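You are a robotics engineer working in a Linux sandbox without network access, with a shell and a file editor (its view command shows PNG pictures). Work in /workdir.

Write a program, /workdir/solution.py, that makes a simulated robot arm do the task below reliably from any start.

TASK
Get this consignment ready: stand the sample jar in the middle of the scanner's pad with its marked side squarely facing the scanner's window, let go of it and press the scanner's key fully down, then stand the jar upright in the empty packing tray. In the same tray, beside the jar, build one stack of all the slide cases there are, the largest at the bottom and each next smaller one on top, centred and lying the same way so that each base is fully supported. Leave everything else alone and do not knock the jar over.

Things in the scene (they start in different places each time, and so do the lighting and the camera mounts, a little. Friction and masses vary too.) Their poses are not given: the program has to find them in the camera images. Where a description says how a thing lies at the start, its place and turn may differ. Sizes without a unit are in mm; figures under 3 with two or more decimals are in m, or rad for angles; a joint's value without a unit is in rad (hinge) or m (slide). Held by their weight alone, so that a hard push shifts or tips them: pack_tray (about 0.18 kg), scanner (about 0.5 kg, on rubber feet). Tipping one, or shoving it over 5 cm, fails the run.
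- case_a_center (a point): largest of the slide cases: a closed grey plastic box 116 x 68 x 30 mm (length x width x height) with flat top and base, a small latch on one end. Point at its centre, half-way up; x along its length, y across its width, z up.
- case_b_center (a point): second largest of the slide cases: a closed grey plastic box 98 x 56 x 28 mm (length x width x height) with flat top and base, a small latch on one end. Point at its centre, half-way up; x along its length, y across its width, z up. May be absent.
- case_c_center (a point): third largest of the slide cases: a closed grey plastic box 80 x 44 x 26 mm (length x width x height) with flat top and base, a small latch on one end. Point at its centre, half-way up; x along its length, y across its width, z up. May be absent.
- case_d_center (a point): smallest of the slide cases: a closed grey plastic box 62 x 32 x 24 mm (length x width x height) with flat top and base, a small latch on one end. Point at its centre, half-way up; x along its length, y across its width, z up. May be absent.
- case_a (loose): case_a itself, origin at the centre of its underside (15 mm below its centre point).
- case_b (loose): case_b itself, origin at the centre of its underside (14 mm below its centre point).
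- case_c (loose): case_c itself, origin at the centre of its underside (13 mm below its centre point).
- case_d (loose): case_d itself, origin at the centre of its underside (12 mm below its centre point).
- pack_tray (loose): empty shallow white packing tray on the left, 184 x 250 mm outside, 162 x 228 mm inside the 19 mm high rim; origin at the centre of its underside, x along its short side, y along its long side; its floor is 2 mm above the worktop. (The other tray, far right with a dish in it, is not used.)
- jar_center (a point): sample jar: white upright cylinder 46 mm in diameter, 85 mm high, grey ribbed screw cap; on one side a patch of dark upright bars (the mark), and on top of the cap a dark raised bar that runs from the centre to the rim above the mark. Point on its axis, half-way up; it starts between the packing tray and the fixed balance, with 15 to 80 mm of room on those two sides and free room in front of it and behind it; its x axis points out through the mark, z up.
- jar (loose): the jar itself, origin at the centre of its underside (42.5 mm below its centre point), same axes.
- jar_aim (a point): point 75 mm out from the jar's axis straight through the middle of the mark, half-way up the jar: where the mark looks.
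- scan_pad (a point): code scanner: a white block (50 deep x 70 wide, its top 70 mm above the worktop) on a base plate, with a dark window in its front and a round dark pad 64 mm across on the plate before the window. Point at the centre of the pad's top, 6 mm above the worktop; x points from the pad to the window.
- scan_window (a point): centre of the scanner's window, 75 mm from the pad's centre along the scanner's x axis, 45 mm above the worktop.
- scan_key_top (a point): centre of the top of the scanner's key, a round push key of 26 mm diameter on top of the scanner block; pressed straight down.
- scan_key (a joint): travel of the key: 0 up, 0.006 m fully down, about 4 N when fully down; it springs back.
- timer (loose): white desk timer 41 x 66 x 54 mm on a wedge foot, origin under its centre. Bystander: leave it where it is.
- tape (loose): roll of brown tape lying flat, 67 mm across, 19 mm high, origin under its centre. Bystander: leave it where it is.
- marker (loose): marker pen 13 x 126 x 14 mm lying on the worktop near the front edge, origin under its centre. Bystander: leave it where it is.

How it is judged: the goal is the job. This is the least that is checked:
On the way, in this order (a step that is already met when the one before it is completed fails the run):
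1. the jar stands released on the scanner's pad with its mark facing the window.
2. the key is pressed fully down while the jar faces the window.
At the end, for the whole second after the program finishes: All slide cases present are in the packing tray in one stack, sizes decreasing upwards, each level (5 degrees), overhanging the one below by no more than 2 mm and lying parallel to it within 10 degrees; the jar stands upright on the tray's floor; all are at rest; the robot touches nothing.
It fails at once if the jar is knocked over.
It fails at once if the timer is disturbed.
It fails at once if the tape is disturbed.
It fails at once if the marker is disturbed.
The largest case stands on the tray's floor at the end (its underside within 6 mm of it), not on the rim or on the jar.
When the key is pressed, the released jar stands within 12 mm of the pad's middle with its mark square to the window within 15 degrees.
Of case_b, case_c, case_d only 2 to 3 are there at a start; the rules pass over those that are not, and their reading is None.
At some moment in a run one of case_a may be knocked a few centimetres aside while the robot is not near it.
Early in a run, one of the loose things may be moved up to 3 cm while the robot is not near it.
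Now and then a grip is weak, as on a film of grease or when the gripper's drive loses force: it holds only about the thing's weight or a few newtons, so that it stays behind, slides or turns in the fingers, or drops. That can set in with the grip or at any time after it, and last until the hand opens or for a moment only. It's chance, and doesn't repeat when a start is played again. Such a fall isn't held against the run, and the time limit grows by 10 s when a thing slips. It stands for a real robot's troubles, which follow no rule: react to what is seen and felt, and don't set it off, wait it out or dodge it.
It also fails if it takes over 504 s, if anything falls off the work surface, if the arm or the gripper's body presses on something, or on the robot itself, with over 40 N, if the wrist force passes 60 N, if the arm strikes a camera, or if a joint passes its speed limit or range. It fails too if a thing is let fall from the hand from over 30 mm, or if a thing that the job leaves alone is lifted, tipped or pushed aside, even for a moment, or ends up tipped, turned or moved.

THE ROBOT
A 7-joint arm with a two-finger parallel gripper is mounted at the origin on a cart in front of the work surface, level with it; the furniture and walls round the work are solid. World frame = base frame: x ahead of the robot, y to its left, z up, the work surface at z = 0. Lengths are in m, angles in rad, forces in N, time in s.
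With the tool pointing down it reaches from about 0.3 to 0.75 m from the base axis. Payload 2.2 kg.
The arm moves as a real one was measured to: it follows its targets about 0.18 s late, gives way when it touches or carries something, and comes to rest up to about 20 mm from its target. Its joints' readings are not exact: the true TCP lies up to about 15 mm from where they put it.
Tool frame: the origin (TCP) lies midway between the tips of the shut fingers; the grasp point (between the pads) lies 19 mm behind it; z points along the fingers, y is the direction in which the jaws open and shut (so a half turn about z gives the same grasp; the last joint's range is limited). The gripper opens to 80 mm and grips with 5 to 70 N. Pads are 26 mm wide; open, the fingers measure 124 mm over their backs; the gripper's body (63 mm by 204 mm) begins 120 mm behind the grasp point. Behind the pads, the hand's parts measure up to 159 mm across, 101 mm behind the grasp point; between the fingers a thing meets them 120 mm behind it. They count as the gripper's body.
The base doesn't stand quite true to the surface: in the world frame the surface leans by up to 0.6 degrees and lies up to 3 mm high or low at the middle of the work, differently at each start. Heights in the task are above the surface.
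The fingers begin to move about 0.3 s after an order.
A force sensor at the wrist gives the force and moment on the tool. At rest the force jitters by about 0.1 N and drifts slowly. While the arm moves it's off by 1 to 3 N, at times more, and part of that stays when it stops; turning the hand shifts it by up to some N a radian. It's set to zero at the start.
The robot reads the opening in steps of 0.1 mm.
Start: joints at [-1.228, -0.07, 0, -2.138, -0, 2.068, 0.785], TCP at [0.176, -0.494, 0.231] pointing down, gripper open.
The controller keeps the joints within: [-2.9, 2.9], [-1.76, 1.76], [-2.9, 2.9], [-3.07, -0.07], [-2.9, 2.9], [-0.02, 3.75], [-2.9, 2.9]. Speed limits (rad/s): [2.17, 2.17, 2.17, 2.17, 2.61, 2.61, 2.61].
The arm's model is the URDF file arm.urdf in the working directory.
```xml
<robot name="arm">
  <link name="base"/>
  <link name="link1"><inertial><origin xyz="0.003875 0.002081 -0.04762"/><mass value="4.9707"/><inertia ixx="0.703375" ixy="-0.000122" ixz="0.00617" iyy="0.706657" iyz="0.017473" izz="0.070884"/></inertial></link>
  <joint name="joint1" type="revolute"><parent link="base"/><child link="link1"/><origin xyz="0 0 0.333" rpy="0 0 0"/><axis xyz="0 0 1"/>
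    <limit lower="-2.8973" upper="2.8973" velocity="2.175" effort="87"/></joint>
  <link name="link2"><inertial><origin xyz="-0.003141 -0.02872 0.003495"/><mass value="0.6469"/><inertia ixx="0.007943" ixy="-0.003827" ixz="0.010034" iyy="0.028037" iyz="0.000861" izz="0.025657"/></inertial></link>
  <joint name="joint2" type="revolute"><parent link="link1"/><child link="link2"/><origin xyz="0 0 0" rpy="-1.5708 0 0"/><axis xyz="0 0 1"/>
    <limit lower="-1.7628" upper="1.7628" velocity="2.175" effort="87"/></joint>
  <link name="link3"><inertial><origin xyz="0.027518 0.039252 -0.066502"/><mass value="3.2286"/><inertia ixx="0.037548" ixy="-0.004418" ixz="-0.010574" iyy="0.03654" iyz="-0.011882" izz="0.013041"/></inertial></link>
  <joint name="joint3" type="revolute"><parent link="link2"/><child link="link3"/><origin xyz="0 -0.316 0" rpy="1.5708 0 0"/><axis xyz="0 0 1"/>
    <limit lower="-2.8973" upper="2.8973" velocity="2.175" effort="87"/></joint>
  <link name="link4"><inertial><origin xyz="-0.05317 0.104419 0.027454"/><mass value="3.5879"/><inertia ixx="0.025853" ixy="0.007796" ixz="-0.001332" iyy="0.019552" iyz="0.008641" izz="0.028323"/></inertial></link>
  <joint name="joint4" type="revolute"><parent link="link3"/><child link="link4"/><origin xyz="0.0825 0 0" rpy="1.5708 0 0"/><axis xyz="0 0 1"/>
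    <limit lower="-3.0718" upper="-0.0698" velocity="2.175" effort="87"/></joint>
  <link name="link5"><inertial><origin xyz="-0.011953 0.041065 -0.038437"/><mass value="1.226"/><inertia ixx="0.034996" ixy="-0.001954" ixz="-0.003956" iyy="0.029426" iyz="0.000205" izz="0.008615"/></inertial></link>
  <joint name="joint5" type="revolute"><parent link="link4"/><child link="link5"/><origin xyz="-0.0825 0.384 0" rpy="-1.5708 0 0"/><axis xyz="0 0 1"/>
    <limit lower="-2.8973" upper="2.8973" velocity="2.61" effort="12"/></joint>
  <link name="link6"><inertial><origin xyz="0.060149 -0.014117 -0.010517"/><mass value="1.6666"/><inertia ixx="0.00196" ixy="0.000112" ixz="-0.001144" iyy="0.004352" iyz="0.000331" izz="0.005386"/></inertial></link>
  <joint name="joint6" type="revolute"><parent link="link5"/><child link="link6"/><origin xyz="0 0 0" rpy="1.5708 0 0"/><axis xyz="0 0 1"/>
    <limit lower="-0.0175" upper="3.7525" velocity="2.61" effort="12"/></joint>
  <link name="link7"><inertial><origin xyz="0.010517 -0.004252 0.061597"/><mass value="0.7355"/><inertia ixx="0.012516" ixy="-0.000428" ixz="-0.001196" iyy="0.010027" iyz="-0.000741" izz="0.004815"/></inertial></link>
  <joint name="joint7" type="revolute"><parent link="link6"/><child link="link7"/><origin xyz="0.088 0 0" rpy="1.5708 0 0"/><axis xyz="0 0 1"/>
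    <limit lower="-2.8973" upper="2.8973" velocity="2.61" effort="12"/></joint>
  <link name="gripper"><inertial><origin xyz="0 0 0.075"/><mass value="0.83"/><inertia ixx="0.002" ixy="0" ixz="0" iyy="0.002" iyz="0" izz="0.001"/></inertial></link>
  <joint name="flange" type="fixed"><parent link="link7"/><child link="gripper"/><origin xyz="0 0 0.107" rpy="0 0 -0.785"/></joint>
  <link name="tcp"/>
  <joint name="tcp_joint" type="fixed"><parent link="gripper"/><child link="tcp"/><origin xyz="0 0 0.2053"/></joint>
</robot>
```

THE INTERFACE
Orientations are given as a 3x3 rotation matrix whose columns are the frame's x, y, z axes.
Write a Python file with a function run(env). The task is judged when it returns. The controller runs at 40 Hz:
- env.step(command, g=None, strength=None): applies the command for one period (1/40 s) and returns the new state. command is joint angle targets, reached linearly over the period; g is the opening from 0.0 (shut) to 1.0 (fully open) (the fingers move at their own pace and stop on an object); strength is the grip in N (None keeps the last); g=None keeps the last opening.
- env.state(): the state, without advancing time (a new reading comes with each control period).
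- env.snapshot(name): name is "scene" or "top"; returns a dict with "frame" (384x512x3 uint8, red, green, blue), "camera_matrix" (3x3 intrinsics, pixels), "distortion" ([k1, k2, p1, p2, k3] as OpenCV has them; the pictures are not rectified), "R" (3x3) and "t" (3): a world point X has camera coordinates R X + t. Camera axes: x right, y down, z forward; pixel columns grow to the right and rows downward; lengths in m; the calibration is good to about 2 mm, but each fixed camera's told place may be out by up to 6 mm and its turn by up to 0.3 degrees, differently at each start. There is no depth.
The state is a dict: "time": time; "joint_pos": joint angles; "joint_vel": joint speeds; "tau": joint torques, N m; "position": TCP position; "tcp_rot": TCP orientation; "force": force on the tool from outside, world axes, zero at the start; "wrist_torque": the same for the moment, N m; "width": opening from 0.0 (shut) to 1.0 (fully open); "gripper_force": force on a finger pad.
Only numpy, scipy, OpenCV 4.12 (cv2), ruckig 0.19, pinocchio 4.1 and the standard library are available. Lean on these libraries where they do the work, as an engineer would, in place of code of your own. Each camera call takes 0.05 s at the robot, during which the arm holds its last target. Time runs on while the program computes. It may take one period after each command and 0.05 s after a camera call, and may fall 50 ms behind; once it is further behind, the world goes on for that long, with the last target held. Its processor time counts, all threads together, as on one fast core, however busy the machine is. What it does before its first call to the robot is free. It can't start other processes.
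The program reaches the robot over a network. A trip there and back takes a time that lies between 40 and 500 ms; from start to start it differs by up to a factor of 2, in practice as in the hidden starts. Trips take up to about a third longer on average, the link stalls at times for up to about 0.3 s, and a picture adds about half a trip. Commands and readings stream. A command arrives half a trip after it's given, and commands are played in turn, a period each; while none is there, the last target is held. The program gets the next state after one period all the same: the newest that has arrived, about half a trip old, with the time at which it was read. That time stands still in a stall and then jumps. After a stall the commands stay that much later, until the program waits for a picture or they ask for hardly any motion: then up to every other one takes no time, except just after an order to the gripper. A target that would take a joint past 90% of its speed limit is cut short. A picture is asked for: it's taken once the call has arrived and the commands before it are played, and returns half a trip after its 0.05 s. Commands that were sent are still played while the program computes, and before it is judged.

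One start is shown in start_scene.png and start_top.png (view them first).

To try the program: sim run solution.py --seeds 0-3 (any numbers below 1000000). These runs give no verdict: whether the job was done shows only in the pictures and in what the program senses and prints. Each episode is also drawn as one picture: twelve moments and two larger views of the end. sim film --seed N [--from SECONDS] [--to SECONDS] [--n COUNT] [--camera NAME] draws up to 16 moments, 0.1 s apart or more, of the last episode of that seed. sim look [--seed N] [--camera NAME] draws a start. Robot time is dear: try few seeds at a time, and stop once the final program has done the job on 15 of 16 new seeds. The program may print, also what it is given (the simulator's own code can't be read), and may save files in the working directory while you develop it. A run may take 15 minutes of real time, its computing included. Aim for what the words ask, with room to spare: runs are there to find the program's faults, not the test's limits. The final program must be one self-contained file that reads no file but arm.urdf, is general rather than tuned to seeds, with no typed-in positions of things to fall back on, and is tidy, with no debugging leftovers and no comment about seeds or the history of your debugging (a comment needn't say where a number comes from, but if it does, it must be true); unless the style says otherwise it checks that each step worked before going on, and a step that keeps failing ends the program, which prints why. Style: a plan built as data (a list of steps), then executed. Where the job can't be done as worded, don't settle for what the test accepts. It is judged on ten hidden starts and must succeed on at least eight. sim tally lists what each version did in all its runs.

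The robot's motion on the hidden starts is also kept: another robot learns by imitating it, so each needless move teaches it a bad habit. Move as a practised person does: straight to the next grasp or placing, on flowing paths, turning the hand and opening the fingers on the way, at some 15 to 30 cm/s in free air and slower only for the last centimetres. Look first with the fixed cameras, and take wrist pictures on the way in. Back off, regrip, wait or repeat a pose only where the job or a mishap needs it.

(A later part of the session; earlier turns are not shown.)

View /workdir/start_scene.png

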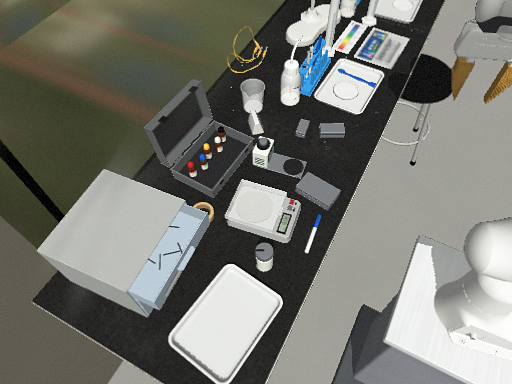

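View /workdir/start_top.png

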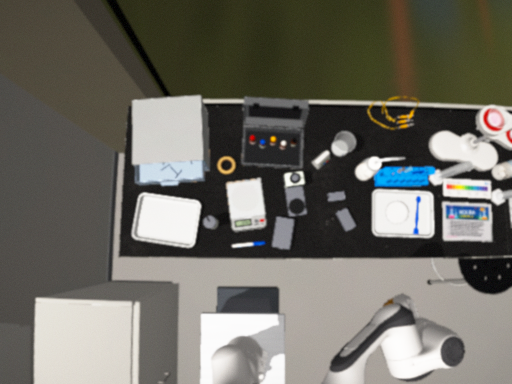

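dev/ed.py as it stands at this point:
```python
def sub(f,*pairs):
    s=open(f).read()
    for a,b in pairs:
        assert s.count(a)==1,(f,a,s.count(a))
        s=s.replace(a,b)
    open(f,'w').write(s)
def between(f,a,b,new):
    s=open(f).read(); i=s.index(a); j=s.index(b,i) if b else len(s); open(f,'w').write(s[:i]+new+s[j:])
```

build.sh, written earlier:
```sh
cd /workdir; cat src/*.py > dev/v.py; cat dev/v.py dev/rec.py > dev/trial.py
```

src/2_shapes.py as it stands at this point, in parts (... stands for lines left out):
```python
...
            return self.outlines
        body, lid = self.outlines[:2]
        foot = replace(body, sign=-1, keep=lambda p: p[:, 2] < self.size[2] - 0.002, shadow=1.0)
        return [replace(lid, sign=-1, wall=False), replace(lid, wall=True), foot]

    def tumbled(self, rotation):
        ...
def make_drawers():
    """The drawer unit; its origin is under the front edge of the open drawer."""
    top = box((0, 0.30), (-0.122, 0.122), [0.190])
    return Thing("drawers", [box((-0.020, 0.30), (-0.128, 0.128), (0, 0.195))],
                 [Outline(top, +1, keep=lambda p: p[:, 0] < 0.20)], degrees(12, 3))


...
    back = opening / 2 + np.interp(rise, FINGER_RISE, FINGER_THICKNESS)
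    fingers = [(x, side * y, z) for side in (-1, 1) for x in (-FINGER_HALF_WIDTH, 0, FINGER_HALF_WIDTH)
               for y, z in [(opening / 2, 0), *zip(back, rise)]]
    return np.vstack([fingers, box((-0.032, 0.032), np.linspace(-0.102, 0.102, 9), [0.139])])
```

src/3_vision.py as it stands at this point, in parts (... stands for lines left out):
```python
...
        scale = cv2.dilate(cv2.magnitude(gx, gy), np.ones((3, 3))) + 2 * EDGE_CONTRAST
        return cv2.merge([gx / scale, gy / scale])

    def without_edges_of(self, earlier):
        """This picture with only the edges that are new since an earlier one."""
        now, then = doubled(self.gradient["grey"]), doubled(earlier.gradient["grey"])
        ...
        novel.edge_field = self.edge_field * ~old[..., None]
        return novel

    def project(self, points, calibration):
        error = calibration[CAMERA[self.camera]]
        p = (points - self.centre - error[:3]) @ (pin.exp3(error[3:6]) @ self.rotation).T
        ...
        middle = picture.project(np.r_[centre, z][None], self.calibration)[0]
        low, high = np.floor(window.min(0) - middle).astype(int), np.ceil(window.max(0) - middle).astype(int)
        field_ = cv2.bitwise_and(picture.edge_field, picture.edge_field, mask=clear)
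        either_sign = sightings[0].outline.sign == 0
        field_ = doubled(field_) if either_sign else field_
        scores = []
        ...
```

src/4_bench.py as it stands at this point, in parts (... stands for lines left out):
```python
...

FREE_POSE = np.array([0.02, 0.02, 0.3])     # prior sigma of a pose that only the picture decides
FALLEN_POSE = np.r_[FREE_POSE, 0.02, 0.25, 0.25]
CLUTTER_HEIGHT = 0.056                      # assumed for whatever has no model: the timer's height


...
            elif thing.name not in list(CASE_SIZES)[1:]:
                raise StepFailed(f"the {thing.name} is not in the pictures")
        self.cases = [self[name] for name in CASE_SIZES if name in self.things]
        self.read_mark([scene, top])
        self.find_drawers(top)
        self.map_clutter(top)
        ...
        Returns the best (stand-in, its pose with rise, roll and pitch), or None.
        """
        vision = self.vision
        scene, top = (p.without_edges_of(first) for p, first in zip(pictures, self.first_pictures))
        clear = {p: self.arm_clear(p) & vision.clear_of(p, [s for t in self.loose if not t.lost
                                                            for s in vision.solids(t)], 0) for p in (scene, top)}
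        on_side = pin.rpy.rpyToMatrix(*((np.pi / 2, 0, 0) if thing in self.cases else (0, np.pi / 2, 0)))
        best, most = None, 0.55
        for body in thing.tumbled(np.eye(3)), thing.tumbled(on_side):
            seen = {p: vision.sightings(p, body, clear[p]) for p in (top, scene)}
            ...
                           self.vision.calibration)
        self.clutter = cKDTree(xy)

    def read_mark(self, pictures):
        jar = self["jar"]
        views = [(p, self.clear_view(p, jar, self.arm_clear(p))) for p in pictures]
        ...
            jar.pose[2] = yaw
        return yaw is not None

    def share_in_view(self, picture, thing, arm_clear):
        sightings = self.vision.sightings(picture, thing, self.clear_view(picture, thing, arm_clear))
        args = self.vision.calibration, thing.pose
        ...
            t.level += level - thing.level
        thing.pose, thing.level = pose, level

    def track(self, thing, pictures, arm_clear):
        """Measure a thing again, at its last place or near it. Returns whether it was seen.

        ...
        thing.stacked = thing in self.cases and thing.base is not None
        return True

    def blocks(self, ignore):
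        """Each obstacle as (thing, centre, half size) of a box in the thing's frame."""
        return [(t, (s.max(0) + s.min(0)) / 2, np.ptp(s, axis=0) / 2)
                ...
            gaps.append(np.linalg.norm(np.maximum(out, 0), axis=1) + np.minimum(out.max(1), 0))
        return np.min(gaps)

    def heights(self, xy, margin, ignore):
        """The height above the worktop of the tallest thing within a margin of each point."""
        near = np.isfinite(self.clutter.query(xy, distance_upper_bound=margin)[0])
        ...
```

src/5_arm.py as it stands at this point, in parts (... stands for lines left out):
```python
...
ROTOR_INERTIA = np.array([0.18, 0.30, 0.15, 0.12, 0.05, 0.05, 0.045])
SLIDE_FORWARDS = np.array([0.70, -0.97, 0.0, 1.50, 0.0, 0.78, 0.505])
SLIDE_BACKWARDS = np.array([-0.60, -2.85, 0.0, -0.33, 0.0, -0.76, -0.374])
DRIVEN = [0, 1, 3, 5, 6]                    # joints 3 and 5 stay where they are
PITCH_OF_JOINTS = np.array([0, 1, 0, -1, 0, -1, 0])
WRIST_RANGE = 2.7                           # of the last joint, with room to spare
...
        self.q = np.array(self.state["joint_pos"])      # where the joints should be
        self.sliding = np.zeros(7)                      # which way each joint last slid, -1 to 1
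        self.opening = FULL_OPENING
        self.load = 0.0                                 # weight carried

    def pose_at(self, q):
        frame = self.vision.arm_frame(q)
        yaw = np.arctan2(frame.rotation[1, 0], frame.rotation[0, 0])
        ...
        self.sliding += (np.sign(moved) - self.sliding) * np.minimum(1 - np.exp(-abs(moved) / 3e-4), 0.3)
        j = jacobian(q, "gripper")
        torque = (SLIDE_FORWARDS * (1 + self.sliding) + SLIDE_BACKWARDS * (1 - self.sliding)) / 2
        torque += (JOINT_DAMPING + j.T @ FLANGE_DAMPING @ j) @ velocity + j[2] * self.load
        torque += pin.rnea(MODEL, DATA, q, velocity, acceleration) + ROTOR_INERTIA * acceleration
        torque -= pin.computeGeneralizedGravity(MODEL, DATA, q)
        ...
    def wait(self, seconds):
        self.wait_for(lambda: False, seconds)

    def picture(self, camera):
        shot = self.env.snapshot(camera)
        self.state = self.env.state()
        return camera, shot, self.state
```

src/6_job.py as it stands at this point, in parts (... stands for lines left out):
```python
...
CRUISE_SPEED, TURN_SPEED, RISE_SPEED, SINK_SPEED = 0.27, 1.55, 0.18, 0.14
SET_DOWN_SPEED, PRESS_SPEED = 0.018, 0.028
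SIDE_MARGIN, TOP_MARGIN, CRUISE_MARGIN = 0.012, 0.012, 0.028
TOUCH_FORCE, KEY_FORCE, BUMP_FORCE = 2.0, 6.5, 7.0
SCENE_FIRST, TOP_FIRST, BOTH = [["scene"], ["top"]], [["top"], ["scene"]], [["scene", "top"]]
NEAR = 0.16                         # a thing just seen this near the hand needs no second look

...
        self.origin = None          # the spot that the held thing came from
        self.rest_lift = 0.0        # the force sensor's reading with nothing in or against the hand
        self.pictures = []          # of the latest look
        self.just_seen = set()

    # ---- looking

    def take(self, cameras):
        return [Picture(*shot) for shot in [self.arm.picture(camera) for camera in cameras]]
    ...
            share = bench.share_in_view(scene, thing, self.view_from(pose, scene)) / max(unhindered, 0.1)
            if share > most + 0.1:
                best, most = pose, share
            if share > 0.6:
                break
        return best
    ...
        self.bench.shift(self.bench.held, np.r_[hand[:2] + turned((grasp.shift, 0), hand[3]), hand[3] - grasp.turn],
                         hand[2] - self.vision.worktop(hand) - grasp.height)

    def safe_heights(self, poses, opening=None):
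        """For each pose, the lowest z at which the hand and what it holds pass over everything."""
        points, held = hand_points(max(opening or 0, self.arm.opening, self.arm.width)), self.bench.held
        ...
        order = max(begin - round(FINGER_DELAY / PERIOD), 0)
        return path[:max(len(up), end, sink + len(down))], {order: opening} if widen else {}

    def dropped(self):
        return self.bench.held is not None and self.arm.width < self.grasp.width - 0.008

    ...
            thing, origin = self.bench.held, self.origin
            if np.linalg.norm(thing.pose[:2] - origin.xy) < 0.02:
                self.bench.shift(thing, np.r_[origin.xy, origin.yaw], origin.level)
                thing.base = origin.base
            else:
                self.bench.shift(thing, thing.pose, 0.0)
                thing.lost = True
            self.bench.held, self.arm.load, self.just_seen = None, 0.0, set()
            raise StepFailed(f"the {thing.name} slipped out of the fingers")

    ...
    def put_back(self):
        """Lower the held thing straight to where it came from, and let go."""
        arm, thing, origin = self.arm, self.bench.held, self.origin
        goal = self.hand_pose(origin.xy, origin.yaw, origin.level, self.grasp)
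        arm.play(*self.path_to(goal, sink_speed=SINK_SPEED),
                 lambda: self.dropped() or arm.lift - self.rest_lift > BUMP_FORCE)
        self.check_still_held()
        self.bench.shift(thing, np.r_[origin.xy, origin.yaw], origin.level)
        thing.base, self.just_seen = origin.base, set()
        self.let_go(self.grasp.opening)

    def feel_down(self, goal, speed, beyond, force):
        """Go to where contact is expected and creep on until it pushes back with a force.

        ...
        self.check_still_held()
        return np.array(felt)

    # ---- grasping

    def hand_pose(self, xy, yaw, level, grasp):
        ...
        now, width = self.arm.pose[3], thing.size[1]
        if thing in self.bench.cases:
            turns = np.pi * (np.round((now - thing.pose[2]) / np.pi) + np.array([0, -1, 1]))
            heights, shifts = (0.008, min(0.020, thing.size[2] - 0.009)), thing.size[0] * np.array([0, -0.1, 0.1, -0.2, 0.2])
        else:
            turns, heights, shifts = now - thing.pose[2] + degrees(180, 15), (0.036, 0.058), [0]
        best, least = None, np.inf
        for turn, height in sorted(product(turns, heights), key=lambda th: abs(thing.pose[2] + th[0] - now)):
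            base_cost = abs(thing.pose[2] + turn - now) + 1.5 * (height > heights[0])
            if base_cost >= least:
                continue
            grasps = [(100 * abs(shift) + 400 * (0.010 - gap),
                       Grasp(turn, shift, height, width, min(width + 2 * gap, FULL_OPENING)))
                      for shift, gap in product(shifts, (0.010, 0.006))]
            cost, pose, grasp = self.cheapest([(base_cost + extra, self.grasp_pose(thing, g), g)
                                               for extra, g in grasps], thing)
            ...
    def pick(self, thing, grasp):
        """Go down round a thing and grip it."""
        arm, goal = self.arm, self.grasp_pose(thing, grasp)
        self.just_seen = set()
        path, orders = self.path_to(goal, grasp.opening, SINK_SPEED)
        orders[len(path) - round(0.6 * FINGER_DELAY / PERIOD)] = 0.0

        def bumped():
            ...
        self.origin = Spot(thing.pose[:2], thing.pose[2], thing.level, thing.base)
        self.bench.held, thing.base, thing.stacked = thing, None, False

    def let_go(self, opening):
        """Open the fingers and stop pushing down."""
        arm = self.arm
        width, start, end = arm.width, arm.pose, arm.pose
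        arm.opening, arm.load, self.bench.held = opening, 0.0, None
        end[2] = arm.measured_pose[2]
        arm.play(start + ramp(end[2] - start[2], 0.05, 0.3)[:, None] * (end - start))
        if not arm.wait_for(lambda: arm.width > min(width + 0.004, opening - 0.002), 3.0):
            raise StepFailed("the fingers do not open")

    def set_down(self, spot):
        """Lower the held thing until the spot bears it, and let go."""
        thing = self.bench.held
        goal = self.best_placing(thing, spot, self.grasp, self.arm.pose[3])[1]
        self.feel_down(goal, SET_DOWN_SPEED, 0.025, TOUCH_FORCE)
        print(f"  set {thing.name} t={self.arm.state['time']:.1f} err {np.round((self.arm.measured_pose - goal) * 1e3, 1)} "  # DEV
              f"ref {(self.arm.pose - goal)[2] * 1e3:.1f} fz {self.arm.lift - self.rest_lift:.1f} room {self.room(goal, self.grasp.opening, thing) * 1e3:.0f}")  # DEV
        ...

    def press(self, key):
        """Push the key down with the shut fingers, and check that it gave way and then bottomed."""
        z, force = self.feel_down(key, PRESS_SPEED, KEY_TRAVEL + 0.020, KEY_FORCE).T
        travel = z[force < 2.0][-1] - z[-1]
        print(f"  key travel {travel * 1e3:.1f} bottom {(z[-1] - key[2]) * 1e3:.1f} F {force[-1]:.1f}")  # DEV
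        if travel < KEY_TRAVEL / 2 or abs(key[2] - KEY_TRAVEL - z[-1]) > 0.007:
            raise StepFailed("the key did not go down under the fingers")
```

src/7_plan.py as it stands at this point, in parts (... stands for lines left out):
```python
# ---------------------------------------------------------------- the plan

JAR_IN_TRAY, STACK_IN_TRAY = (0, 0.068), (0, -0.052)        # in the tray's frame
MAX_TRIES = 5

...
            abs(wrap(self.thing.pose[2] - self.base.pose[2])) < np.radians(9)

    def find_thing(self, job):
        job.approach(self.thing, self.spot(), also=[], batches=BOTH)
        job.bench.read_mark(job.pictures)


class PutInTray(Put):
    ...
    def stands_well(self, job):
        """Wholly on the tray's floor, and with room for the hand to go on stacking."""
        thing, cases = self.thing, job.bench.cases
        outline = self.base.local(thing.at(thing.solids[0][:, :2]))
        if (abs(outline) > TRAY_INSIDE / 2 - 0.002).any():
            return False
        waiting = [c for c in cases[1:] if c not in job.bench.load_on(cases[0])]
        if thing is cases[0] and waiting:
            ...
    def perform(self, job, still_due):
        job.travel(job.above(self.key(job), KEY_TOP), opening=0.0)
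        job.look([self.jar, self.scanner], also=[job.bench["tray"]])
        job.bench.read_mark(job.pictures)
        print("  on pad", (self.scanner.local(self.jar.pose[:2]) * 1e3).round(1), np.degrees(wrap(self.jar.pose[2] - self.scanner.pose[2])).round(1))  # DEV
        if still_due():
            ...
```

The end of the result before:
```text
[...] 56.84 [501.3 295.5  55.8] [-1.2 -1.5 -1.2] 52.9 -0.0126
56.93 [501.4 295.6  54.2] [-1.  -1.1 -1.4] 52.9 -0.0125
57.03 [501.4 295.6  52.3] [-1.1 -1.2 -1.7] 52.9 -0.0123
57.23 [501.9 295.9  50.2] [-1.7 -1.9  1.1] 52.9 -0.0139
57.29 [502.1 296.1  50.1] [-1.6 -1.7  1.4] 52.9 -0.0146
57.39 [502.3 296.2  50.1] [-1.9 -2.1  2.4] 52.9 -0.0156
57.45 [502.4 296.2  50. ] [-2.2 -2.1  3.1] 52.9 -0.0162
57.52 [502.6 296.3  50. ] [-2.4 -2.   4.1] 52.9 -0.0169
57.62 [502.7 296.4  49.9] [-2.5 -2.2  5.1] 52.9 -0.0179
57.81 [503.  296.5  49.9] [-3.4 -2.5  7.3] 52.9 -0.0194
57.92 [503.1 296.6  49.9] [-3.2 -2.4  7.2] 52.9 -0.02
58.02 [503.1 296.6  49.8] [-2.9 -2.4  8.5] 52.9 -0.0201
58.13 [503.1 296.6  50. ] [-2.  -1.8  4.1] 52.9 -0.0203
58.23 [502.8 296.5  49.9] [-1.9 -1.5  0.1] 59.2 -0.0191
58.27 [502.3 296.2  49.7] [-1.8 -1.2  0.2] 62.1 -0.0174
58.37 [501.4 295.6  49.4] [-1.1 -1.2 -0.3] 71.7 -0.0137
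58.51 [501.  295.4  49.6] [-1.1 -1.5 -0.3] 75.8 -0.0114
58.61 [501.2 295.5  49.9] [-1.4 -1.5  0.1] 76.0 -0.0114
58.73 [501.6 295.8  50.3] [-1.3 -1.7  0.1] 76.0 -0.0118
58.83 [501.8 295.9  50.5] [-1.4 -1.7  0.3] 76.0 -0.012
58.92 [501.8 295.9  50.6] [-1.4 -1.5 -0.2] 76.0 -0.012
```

```bash
cd /workdir; python3 - <<'E'
import sys; sys.path.insert(0,'dev')
from ed import *
sub('src/2_shapes.py',
("return [replace(lid, sign=-1, wall=False), replace(lid, wall=True), foot]","return [replace(lid, sign=0, wall=False), replace(lid, wall=True), foot]"),
("""    return Thing("drawers", [box((-0.020, 0.30), (-0.128, 0.128), (0, 0.195))],
                 [Outline""","""    handle = box((-0.020, 0), (-0.040, 0.040), (0.158, 0.182))
    return Thing("drawers", [box((0, 0.30), (-0.126, 0.126), (0, 0.195)), handle],
                 [Outline"""),
("degrees(12, 3))","degrees(12, 1.5))"),
("return np.vstack([fingers, box(","return np.vstack([(0, 0, 0), fingers, box("))
between('src/3_vision.py',"    def without_edges_of","    def project(self",'''    def with_edges_only_in(self, mask):
        other = copy(self)
        other.gradient = {"grey": self.gradient["grey"] * (mask > 0)[..., None]}
        other.edge_field = self.edge_field * (mask > 0)[..., None]
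        return other

    def without_edges_of(self, earlier):
        """This picture with only the edges that are new since an earlier one."""
        now, then = doubled(self.gradient["grey"]), doubled(earlier.gradient["grey"])
        return self.with_edges_only_in((now * then).sum(2) < 0.3 * (now * now).sum(2))

''')
sub('src/3_vision.py',("either_sign = sightings[0].outline.sign == 0","either_sign = any(s.outline.sign == 0 for s in sightings)"))
between('src/4_bench.py',"    def track(","    def blocks(",'''    def search_near(self, thing, pictures, arm_clear):
        """The best fit within a knock's distance, on edges that the cases below do not explain."""
        vision, seen = self.vision, []
        for p in pictures:
            clear = self.clear_view(p, thing, arm_clear[p])
            if thing.base in self.cases:
                outside = vision.clear_of(p, [vision.solids(t)[0] for t in self.under(thing)], 1)
                lid = 255 - vision.clear_of(p, [vision.solids(thing.base)[0][1::2]], 0)
                p = p.with_edges_only_in(outside | cv2.erode(lid, np.ones((3, 3))))
            seen.append(vision.sightings(p, thing, clear))
        yaws = thing.pose[2] + (thing.turns if thing in self.cases else thing.turns / 3)
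        poses = [pose for sightings in seen
                 for _, pose in vision.search(sightings, thing.pose[:2], np.full(2, KNOCK_REACH), yaws, 2)]
        fits = [vision.fit(sum(seen, []), pose, FREE_POSE) for pose in poses]
        return max(fits, key=lambda fit: fit.quality * (fit.doubt[:2].max() < 0.002))

    def track(self, thing, pictures, arm_clear):
        """Measure a thing again, at its last place or near it. Returns whether it was seen.

        Where the hand has stacked a case is known better than shadows let the pictures tell, so
        there only a clear difference counts. What should be in plain view and is not is lost.
        """
        vision, on_case = self.vision, thing.base in self.cases
        seen = [vision.sightings(p, thing, self.clear_view(p, thing, arm_clear[p])) for p in pictures]
        fit = vision.fit(sum(seen, []), thing.pose, FREE_POSE)
        first = fit.quality  # DEV
        share = max(self.share_in_view(p, thing, arm_clear[p]) for p in pictures)
        doubtful = fit.quality < (0.6 if on_case else 0.7)
        if doubtful and share > 0.2 and (len(pictures) > 1 or not on_case):
            other = self.search_near(thing, pictures, arm_clear)
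            if other.doubt[:2].max() < 0.002 and other.quality > max(fit.quality + 0.15, 0.55 if on_case else 0.65):
                fit, doubtful = other, False
        print(f"   track {thing.name} share {share:.2f} q {first:.2f} {fit.quality:.2f} doubt {fit.doubt[:2].max() * 1e3:.1f} moved "  # DEV
              f"{np.round((fit.pose - thing.pose) * [1e3, 1e3, 57.3], 1)}")  # DEV
        enough = 0.35 if thing.stacked and len(pictures) > 1 else 0.55
        found = fit.quality > enough and fit.doubt[:2].max() < 0.003 and share > 0.15
        thing.lost = not found and (thing.lost or share > 0.4)
        if not found:
            return False
        if thing in self.cases:
            corners = thing.solids[0][:, :2]
            moved = np.linalg.norm(fit.pose[:2] + turned(corners, fit.pose[2]) - thing.at(corners), axis=1).max()
            clear_difference = moved > (0.008 if self.load_on(thing) else 0.005)
            if thing.base is None or not doubtful and (clear_difference or not thing.stacked):
                for t in self.load_on(thing):
                    t.stacked = False
                self.shift(thing, fit.pose, thing.level)
        else:
            thing.pose = np.r_[fit.pose[:2], thing.pose[2] if thing.name == "jar" else fit.pose[2]]
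        thing.stacked = thing in self.cases and thing.base is not None
        if thing.name == "jar":
            self.read_mark(pictures, arm_clear)
        return True

''')
between('src/4_bench.py',"    def read_mark(","    def share_in_view",'''    def read_mark(self, pictures, arm_clear):
        jar = self["jar"]
        yaw = self.vision.mark_direction(jar, [(p, self.clear_view(p, jar, arm_clear[p])) for p in pictures])
        print("    mark", None if yaw is None else np.degrees(wrap(yaw - jar.pose[2])).round(1))  # DEV
        if yaw is not None:
            jar.pose[2] = yaw

''')
between('src/4_bench.py',"    def heights(",None,'''    def heights(self, xy, reach_up, margin, ignore):
        """The height of the tallest thing within a margin of each point, bar what hangs above its reach."""
        near = np.isfinite(self.clutter.query(xy, distance_upper_bound=margin)[0])
        height = near * CLUTTER_HEIGHT
        for thing, centre, half in self.blocks(ignore):
            near = (abs(thing.local(xy) - centre[:2]) < half[:2] + margin).all(-1)
            near &= thing.level + centre[2] - half[2] < reach_up
            height = np.maximum(height, near * (thing.level + centre[2] + half[2]))
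        return height


''')
sub('src/4_bench.py',("self.read_mark([scene, top])","self.read_mark([scene, top], {p: self.arm_clear(p) for p in (scene, top)})"),
("CLUTTER_HEIGHT =","KNOCK_REACH = 0.08\nCLUTTER_HEIGHT ="),("best, most = None, 0.55","best, most = None, 0.62"),
("""        scene, top = (p.without_edges_of(first) for p, first in zip(pictures, self.first_pictures))
""","""        now = {p.camera: p for p in pictures}
        scene, top = (now[first.camera].without_edges_of(first) for first in self.first_pictures)
"""))
sub('src/5_arm.py',
("        self.load = 0.0                                 # weight carried\n","        self.load = 0.0                                 # weight carried\n        self.push = 0.0                                 # downward force asked for\n"),
("j[2] * self.load","j[2] * (self.load - self.push)"),
("""    def picture(self, camera):
        shot = self.env.snapshot(camera)
        self.state = self.env.state()
""",'''    def push_with(self, force, seconds, stop=lambda: False):
        """Change the downward push gradually. Returns True on `stop()`."""
        for self.push in np.linspace(self.push, force, round(seconds / PERIOD) + 1)[1:]:
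            self.step()
            if stop():
                return True
        return False

    def picture(self, camera):
        shot = self.env.snapshot(camera)
        self.state = self.env.state()
        self.q = self.q.copy()
        self.q[IDLE] = self.state["joint_pos"][IDLE]
'''),
("DRIVEN = [0, 1, 3, 5, 6]                    # joints 3 and 5 stay where they are","DRIVEN, IDLE = [0, 1, 3, 5, 6], [2, 4]      # friction holds joints 3 and 5 where they are"))

between('src/6_job.py',"    def safe_heights(","    def dropped(",'''    def safe_heights(self, poses, opening=0.0):
        """For each pose, the lowest z at which the hand and what it holds pass over everything."""
        points, held = hand_points(max(opening, self.arm.opening, self.arm.width)), self.bench.held
        if held:
            underside = box(*np.linspace(-held.size[:2] / 2, held.size[:2] / 2, 5).T, [-self.grasp.height])
            underside[:, :2] = turned(underside[:, :2], -self.grasp.turn) + (self.grasp.shift, 0)
            points = np.vstack([points, underside])
        xy = np.array([pose[:2] + turned(points[:, :2], pose[3]) for pose in poses])
        reach_up = max(poses[:, 2].max(), 0.125) + 0.030 + points[:, 2]
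        heights = self.bench.heights(xy, reach_up, SIDE_MARGIN, self.carried_things())
        return (heights - points[:, 2]).max(1) + self.vision.worktop(poses.T)

    def route(self, start, goal, opening):
        """Poses from start to goal, straight or bowed round tall things, and their safe heights."""
        distance = np.linalg.norm((goal - start)[:2])
        shares = np.linspace(0, 1, int(max(distance, 0.1 * abs(goal[3] - start[3])) / 0.01) + 2)[:, None]
        routes = []
        for bow in (0, 0.04, 0.08) if distance > 0.3 else (0,):
            poses = start + shares * (goal - start) - np.sin(np.pi * shares) * (bow, 0, 0, 0, 0)
            safe = self.safe_heights(poses, opening) + TOP_MARGIN
            if bow == 0 or np.linalg.norm(poses[:, :2], axis=1).min() > INNER_REACH:
                routes.append((max(safe.max(), start[2], goal[2]) + 0.4 * bow, bow, safe))
            if routes[0][0] < 0.095:
                break
        return min(routes, key=lambda route: route[0])[1:]

    def path_to(self, goal, opening=None, sink_speed=RISE_SPEED):
        """An arc to a pose: up, across and down, overlapping as far as the things below allow.

        Returns the path and the finger orders for it. The fingers widen at once and have done so
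        before the descent; they narrow only when they are clear of what they have let go.
        """
        start, widen = self.arm.pose, 0 if opening is None else opening - self.arm.opening
        move = goal - start
        bow, safe = self.route(start, goal, opening or 0)
        length = max(np.linalg.norm(move[:2]), abs(move[3]) * CRUISE_SPEED / TURN_SPEED, 1e-4)
        fingers = (FINGER_DELAY / 2 + widen / FINGER_SPEED) * (widen > 0.002)
        across = ramp(length, CRUISE_SPEED, 0.6, duration=fingers or None)
        safe = np.maximum(safe[:-1], safe[1:])[np.minimum(across * (len(safe) - 1), len(safe) - 2).astype(int)]
        leaving, arriving = across * length < 0.002, (1 - across) * length < 0.002
        safe[leaving & ~arriving | arriving & (np.arange(1, len(across) + 1) * PERIOD > fingers - 0.2)] = -1
        cruise = max(safe.max() + (CRUISE_MARGIN - TOP_MARGIN) * (length > 0.15), start[2], goal[2])
        up = ramp(cruise - start[2], RISE_SPEED, 0.6)
        quickest = ramp(cruise - goal[2], sink_speed, 0.5, 0.25)
        count = len(up) + len(across) + len(quickest)
        risen = start[2] + (cruise - start[2]) * placed(up, 0, count)
        begin = next(k for k in range(len(up) + 1) if (risen[k:k + len(across)] >= safe - 1e-6).all())
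        # The descent starts as early as it may: spread out if that is safe, else late and short.
        end = begin + len(across)
        descents = [(ramp(cruise - goal[2], sink_speed, 0.5, 0.25, periods * PERIOD), end - periods)
                    for periods in range(len(across), len(quickest), -10)]
        descents += [(quickest, k) for k in range(max(end - len(quickest), 0), count)]
        for down, sink in descents:
            z = risen + (goal[2] - cruise) * placed(down, sink, count)
            if (z[begin:end] >= safe - 1e-6).all():
                break
        shares = placed(across, begin, count)[:, None]
        path = start + shares * move - np.sin(np.pi * shares) * (bow, 0, 0, 0, 0)
        path[:, 2] = z
        path = path[:max(len(up), end, sink + len(down))]
        return path, {0 if widen > 0 else min(begin + leaving.sum(), len(path)): opening} if widen else {}

''')
between('src/6_job.py',"    def feel_down(","    # ---- grasping",'''    def feel_down(self, goal, creep_height, creep_speed, force):
        """Creep down to where contact is expected and push until it pushes back with a force.

        Returns the readings (z, force) along the way.
        """
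        arm, felt = self.arm, []
        path, _ = self.path_to(goal + (0, 0, creep_height, 0, 0), sink_speed=SINK_SPEED)
        creep, begin = ramp(creep_height + 0.001, creep_speed, 0.2), max(len(path) - 10, 0)
        count = max(begin + len(creep), len(path))
        path = np.vstack([path, np.tile(path[-1], (count, 1))])[:count]
        path[:, 2] -= (creep_height + 0.001) * placed(creep, begin, count)

        def touched():
            felt.append((arm.measured_pose[2], arm.lift - self.rest_lift + arm.load))
            moving = abs(arm.state["joint_vel"]).max() > 0.1
            slides = self.grip_is_weak() and felt[-1][0] < goal[2] - 0.002
            pushed = np.mean(felt[-3:], 0)[1] > (BUMP_FORCE if moving else force)
            return self.mind_grip() or slides or pushed and felt[-1][0] < goal[2] + 0.06
        further = path[-1] - ramp(FEEL_DEPTH, SET_DOWN_SPEED, 0.2)[:, None] * (0, 0, FEEL_DEPTH, 0, 0)
        met = (arm.play(path, stop=touched) or arm.push_with(force + 2.0, 0.3, touched) or arm.wait_for(touched, 0.8)
               or arm.play(further, stop=touched) or arm.wait_for(touched, 0.8))
        self.check_still_held()
        if not met:
            arm.push_with(0, 0.2)
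            raise StepFailed("nothing pushes back where the hand should meet something")
        return np.array(felt)

''')
between('src/6_job.py',"    def let_go(","    def set_down(",'''    def let_go(self, opening):
        """Open the fingers and, while they respond, stop pushing down."""
        arm, held = self.arm, self.bench.held
        arm.opening, self.bench.held = opening, None
        relief = np.array([0, 0, max(arm.measured_pose[2] - arm.pose[2], 0), 0, 0])
        start, push, load = arm.pose, arm.push, arm.load
        for share in ramp(1, 9, 60, duration=FINGER_DELAY + 0.22):
            arm.push, arm.load = push * (1 - share), load * (1 - share)
            arm.step(arm.joints_for(start + share * relief, arm.q))
        if not held:
            arm.wait_for(lambda: arm.width > opening - 0.004, 2.0)

''')
sub('src/6_job.py',
("self.feel_down(goal, SET_DOWN_SPEED, 0.025, TOUCH_FORCE)","self.feel_down(goal, 0.006, SET_DOWN_SPEED, TOUCH_FORCE)"),
("z, force = self.feel_down(key, PRESS_SPEED, KEY_TRAVEL + 0.020, KEY_FORCE).T","bottom = key - (0, 0, KEY_TRAVEL, 0, 0)\n        z, force = self.feel_down(bottom, KEY_TRAVEL + 0.005, PRESS_SPEED, KEY_FORCE).T\n        self.arm.push_with(0, 0.15)"),
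("abs(key[2] - KEY_TRAVEL - z[-1]) > 0.007","abs(bottom[2] - z[-1]) > 0.007"),
("TOUCH_FORCE, KEY_FORCE, BUMP_FORCE = 2.0, 6.5, 7.0","TOUCH_FORCE, KEY_FORCE, BUMP_FORCE = 1.6, 7.0, 7.0\nFEEL_DEPTH, INNER_REACH = 0.020, 0.38"),
("[[\"scene\", \"top\"]]","[[\"top\", \"scene\"]]"),
("self.bench.held, self.arm.load, self.just_seen = None, 0.0, set()","self.bench.held, self.arm.load, self.arm.push, self.just_seen = None, 0.0, 0.0, set()"),
("thing.base, self.just_seen = origin.base, set()","thing.base = origin.base\n        self.just_seen = {thing} if lifted < 0.015 else set()"),
("""        goal = self.hand_pose(origin.xy, origin.yaw, origin.level, self.grasp)
""","""        goal = self.hand_pose(origin.xy, origin.yaw, origin.level, self.grasp)
        lifted = np.linalg.norm((arm.pose - goal)[:3])
"""),
("""            heights, shifts = (0.008, min(0.020, thing.size[2] - 0.009)), thing.size[0] * np.array([0, -0.1, 0.1, -0.2, 0.2])
""","""            heights, gaps = (0.008, min(0.020, thing.size[2] - 0.009)), (0.010, 0.006)
            shifts = thing.size[0] * np.array([0, -0.1, 0.1, -0.2, 0.2])
"""),
("turns, heights, shifts = now - thing.pose[2] + degrees(180, 15), (0.036, 0.058), [0]","turns = now - thing.pose[2] + degrees(225, 15)\n            heights, gaps, shifts = (0.036, 0.058), (0.013, 0.007), [0]"),
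("400 * (0.010 - gap)","200 * (gaps[0] - gap)"),("product(shifts, (0.010, 0.006))","product(shifts, gaps)"),
("""        best, least = None, np.inf
        for turn, height in sorted(product(turns, heights), key=lambda th: abs(thing.pose[2] + th[0] - now)):
            base_cost = abs(thing.pose[2] + turn - now) + 1.5 * (height > heights[0])
            if base_cost >= least:
                continue
""","""        view = thing.pose[:2] - self.bench.first_pictures[0].centre[:2]

        def preference(turn, height):
            yaw = thing.pose[2] + turn
            hidden = abs(turned(view, -yaw)[1]) / np.linalg.norm(view)      # by the hand's long side
            unseen = thing not in self.just_seen and thing.name == "jar"
            return abs(yaw - now) + 1.5 * (height > heights[0]) + 5 * max(hidden - 0.5, 0) * unseen, turn, height
        best, least = None, np.inf
        for base_cost, turn, height in sorted(preference(*option) for option in product(turns, heights)):
            if base_cost >= least:
                break
"""),
("            if share > 0.6:","            if share > 0.5:"),
("""        self.just_seen = set()
        path, orders = self.path_to(goal, grasp.opening, SINK_SPEED)
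        orders[len(path) - round(0.6 * FINGER_DELAY / PERIOD)] = 0.0
""","""        self.just_seen = set()
        path, orders = self.path_to(goal, grasp.opening, SINK_SPEED)
        orders[max(len(path) - round(0.6 * FINGER_DELAY / PERIOD), 1)] = 0.0
"""),
)
sub('src/7_plan.py',("        job.bench.read_mark(job.pictures)\n        print(","        print("),("batches=BOTH)\n        job.bench.read_mark(job.pictures)\n","batches=BOTH)\n"),
("(0, 0.068), (0, -0.052)","(0, 0.068), (-0.005, -0.052)"),
("TRAY_INSIDE / 2 - 0.002","TRAY_INSIDE / 2 + 0.001"),
("        outline = self.base.local(thing.at(thing.solids[0][:, :2]))\n","        outline = self.base.local(thing.at(thing.solids[0][:, :2]))\n        if (abs(outline) > TRAY_INSIDE / 2 - 0.006).any(): print('   near wall', thing.name, abs(outline).max(0))  # DEV\n"))
E
sh build.sh; sim run dev/trial.py --seeds 2-4 > logs/r2.txt; cat > dev/short.sh <<'E'
grep -v -e ' look ' -e ' cand ' -e 'drawn' $1 | awk '/track/ && $6>0.74 && $7>0.74 && !/XX/ {n=split($0,a,/[][]/); split(a[2],b," "); if (b[1]^2+b[2]^2<12) next} {print}' | cut -c1-140
E
sh dev/short.sh logs/r2.txt
```

```text
seed 2: ran (66.58 s, 0.99 s of it while the program computed)
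  peaks (forces smoothed over 0.04 s; joint_speed as a share of its limit): {'wrist_N': 12.02, 'joint_speed': 0.68}
  printed:
        mark 100.2
      0.8 s  put the jar on the scanner
        mark 3.4
      pick jar shift 0.000 h 0.036 open 0.072 room 14
      gripped jar t=8.0 w 43.2 F 40.0 err [-1.   0.4  0.2  0.1  2.1] fz 1.0
      set jar t=13.5 err [-1.1 -0.1  0.3  2.5  3.6] ref -1.0 fz 2.1 room 23
     14.0 s  press the scanner's key
        mark -2.5
      on pad [ 0.9 -1.5] -3.1
      key travel 4.4 bottom -5.2 F 11.4
     18.3 s  put the jar on the tray
      pick jar shift 0.000 h 0.036 open 0.072 room 24
      gripped jar t=21.5 w 43.2 F 40.0 err [-1.4  0.2 -0.1 -0.4  3.9] fz -0.1
      set jar t=26.8 err [ 0.1 -0.8  0.7 -0.8  0.5] ref -1.0 fz 0.3 room 20
     27.4 s  put the case_a on the tray
        mark 0.5
      pick case_a shift 0.012 h 0.008 open 0.080 room 50
      gripped case_a t=33.7 w 65.4 F 40.0 err [0.  1.2 0.3 0.9 3.3] fz 0.3
      set case_a t=37.4 err [-1.5 -1.8  1.9 -0.7  6.7] ref -1.0 fz 3.6 room 14
     37.9 s  put the case_c on the case_a
        mark 0.2
      pick case_c shift 0.000 h 0.008 open 0.064 room 65
      gripped case_c t=43.6 w 41.2 F 37.2 err [ 0.2  1.   0.  -0.1  1.4] fz 0.3
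      set case_c t=48.8 err [ 0.4 -0.9  0.3 -0.3  0.6] ref -1.0 fz 1.7 room 33
     49.3 s  put the case_d on the case_c
       track case_a share 0.92 q 0.17 0.84 doubt 0.7 moved [ 19.1 -11.6   1.4]
        mark 0.1
      pick case_d shift 0.000 h 0.008 open 0.052 room 23
      gripped case_d t=54.5 w 28.8 F 40.2 err [ 0.5  0.2  0.6  3.3 -0.2] fz 0.2
             the grip on the case_d went weak
     55.6 s  put the case_d on the case_c
      pick case_d shift 0.000 h 0.008 open 0.052 room 23
      gripped case_d t=56.6 w 29.2 F 33.9 err [ 0.7  0.   0.9  3.3 -0.7] fz 0.1
      set case_d t=61.2 err [ 0.5 -0.8  0.8 -0.5 -0.1] ref -1.0 fz 1.6 room 40
     61.7 s  withdraw and check the tray
        mark 0.1
      final case_c [-1.2  0.3] 0.5
      final case_d [ 0.6 -0.8] 0.0
     64.0 s  done
    WEAK 0.15 s after grip at t=54.7, lasted 0.40, opened, pos [ 0.533 -0.221  0.013]
    GRIPS 6
    LOG run_49176_2263.pkl
seed 3: ran (86.23 s, 1.36 s of it while the program computed)
  peaks (forces smoothed over 0.04 s; joint_speed as a share of its limit): {'wrist_N': 12.02, 'joint_speed': 0.6}
  printed:
        mark 65.2
      1.2 s  put the jar on the scanner
       track jar share 0.96 q 0.66 0.66 doubt 0.5 moved [3.1 2.  4.5]
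        mark -2.4
      pick jar shift 0.000 h 0.036 open 0.072 room 10
      gripped jar t=9.7 w 43.2 F 40.0 err [ 0.  -0.1  1.   0.7 -1. ] fz 0.8
      set jar t=14.2 err [-0.1  0.   3.1  0.8  0.9] ref -1.0 fz 8.9 room 27
     14.7 s  press the scanner's key
       track tray share 0.77 q 1.00 1.00 doubt 0.4 moved [ 2.3  3.1 -0. ]
        mark -1.5
      on pad [ 1.4 -1.8] -2.2
      key travel 6.8 bottom -3.9 F 10.8
     19.3 s  put the jar on the tray
      pick jar shift 0.000 h 0.036 open 0.072 room 26
      gripped jar t=22.8 w 43.2 F 40.0 err [-0.1  0.6  0.2  0.5  0.3] fz 1.2
      set jar t=28.4 err [-0.4 -1.8 -1.  -1.   4. ] ref -1.0 fz 4.8 room 23
     28.9 s  put the case_a on the tray
       track case_a share 0.74 q 0.87 0.87 doubt 0.5 moved [ 2.6  2.8 -0.1]
        mark 2.6
      pick case_a shift 0.000 h 0.008 open 0.080 room 52
      gripped case_a t=35.0 w 65.4 F 40.0 err [ 0.6 -0.4  1.   1.9 -0.2] fz -0.1
      set case_a t=38.5 err [-1.4 -1.5  1.6 -0.8  5.8] ref -1.0 fz 3.3 room 14
     39.0 s  put the case_b on the case_a
       track case_b share 0.71 q 0.88 0.88 doubt 0.6 moved [ 3.   2.7 -0. ]
       track case_d share 1.00 q 0.98 0.98 doubt 0.5 moved [ 3.   2.4 -0.9]
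       track tray share 0.76 q 0.97 0.97 doubt 0.4 moved [-6.9 -1.2 -2.6]
       track case_a share 1.00 q 0.47 0.96 doubt 0.8 moved [-24.9  -0.6  -0.8]
        mark -2.3
       near wall case_a [0.0809536  0.08938094]
      pick case_b shift 0.000 h 0.008 open 0.076 room 12
      gripped case_b t=45.5 w 53.5 F 40.0 err [ 0.4  0.1  0.1  2.3 -0.2] fz -0.5
      set case_b t=51.8 err [-0.1 -1.2 -1.3 -0.8  1.9] ref -1.0 fz 1.0 room 29
       near wall case_a [0.0809536  0.08938094]
     52.3 s  put the case_d on the case_b
        mark -0.1
       near wall case_a [0.08077254 0.08930846]
      pick case_d shift 0.000 h 0.008 open 0.052 room 29
      gripped case_d t=58.1 w 29.5 F 39.9 err [ 0.5  0.2  0.4  3.  -0.5] fz -0.0
       track case_b share 0.60 q 0.58 0.58 doubt 4.4 moved [-0.1 -0.1  0.2]
       track case_b share 0.60 q 0.59 0.59 doubt 4.4 moved [-0.1 -0.2  0.2]
             the case_b is not where it was
       near wall case_a [0.08077254 0.08930846]
     66.2 s  put the case_b on the case_a
        mark -0.1
       track case_b share 1.00 q 0.76 0.76 doubt 0.5 moved [ 3.9 -1.3  0.1]
       near wall case_a [0.08027807 0.08952566]
       near wall case_a [0.08027807 0.08952566]
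     69.6 s  put the case_d on the case_b
        mark 0.2
       near wall case_a [0.0805584  0.08945886]
      pick case_d shift 0.000 h 0.008 open 0.052 room 28
      gripped case_d t=74.2 w 29.5 F 39.8 err [ 0.6  0.2  0.6  1.  -0.6] fz -0.3
       track case_b share 0.61 q 0.61 0.61 doubt 2.9 moved [-0.5 -0.   0.2]
      set case_d t=80.0 err [-0.  -1.2 -0.8 -0.8  1.1] ref -1.0 fz 1.8 room 56
       near wall case_a [0.0805584  0.08945886]
     80.5 s  withdraw and check the tray
        mark -0.1
       track case_d share 1.00 q 0.93 0.93 doubt 0.8 moved [-3.6 -1.8  1. ]
      final case_b [-0.2 -1.2] 0.0
      final case_d [-0.  -1.2] 0.0
       near wall case_a [0.08034001 0.0893531 ]
     83.0 s  done
    GRIPS 6
    LOG run_49927_2752.pkl
seed 4: ran (72.36 s, 1.08 s of it while the program computed)
  peaks (forces smoothed over 0.04 s; joint_speed as a share of its limit): {'wrist_N': 12.0, 'joint_speed': 0.6}
  printed:
        mark 106.2
      1.2 s  put the jar on the scanner
        mark 0.9
      pick jar shift 0.000 h 0.036 open 0.072 room 39
      gripped jar t=9.8 w 43.2 F 40.0 err [-0.  -0.4  1.   0.1 -0.7] fz 1.5
       track scanner share 0.75 q 0.94 0.94 doubt 0.5 moved [ 4.1  2.3 -0.2]
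      set jar t=14.1 err [-0.9  0.4  3.   0.6  3.8] ref -1.0 fz 5.6 room 19
     14.6 s  press the scanner's key
       track tray share 0.87 q 1.00 1.00 doubt 0.4 moved [ 4.1  4.2 -0.1]
        mark -0.1
      on pad [-0.1 -0.4] -0.2
      key travel 6.8 bottom -5.2 F 12.4
     18.9 s  put the jar on the tray
      pick jar shift 0.000 h 0.036 open 0.072 room 18
      gripped jar t=22.2 w 43.2 F 40.0 err [-1.   1.  -0.2  0.2  3.5] fz 1.6
      set jar t=28.0 err [-1.3 -2.  -2.8  0.6  5.8] ref -1.0 fz 4.8 room 23
     28.6 s  put the case_a on the tray
       track case_a share 0.69 q 0.97 0.97 doubt 0.6 moved [ 3.2  1.7 -0.3]
       track case_c share 1.00 q 1.00 1.00 doubt 0.5 moved [ 3.8  1.3 -0.2]
        mark -2.5
      pick case_a shift 0.000 h 0.008 open 0.080 room 23
      gripped case_a t=35.2 w 65.4 F 40.0 err [-0.7  0.9 -0.8 -0.3  3.2] fz -0.2
      set case_a t=40.3 err [-0.8 -1.5 -2.6 -0.1  5.3] ref -1.0 fz 3.1 room 13
     40.8 s  put the case_c on the case_a
       track case_d share 1.00 q 1.00 1.00 doubt 0.6 moved [3.7 1.3 0.1]
        mark 0.7
      pick case_c shift 0.000 h 0.008 open 0.064 room 37
      gripped case_c t=46.8 w 41.5 F 40.0 err [0.2 0.6 0.2 2.4 0.6] fz -0.2
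             the grip on the case_c went weak
     47.9 s  put the case_c on the case_a
      pick case_c shift 0.000 h 0.008 open 0.064 room 37
      gripped case_c t=49.0 w 41.1 F 40.1 err [0.  0.8 0.2 2.5 1.4] fz -0.1
      set case_c t=54.9 err [-1.  -1.5 -3.1 -0.5  4. ] ref -1.0 fz 3.9 room 31
     55.4 s  put the case_d on the case_c
        mark -1.1
       track case_c share 1.00 q 0.83 0.83 doubt 0.7 moved [ 3.8 -1.5  0.2]
      pick case_d shift 0.000 h 0.008 open 0.052 room 22
      gripped case_d t=61.0 w 28.9 F 40.1 err [-0.  -0.   0.4 -0.   1.5] fz 0.1
       track case_c share 0.61 q 0.96 0.96 doubt 0.8 moved [ 3.5 -1.5 -0.3]
      set case_d t=66.5 err [-0.4 -1.2 -2.2 -0.2  2.3] ref -1.0 fz 0.6 room 47
     67.0 s  withdraw and check the tray
        mark 1.0
      final case_c [0.8 1.7] 0.0
      final case_d [-0.3 -1.2] 0.0
     69.5 s  done
    WEAK 0.16 s after grip at t=46.9, lasted 0.51, opened, pos [ 0.509 -0.359  0.018]
    WEAK 5.05 s after grip at t=66.1, lasted 0.42, opened, pos [0.541 0.288 0.075]
    GRIPS 6
    LOG run_51026_2419.pkl
3 run
```

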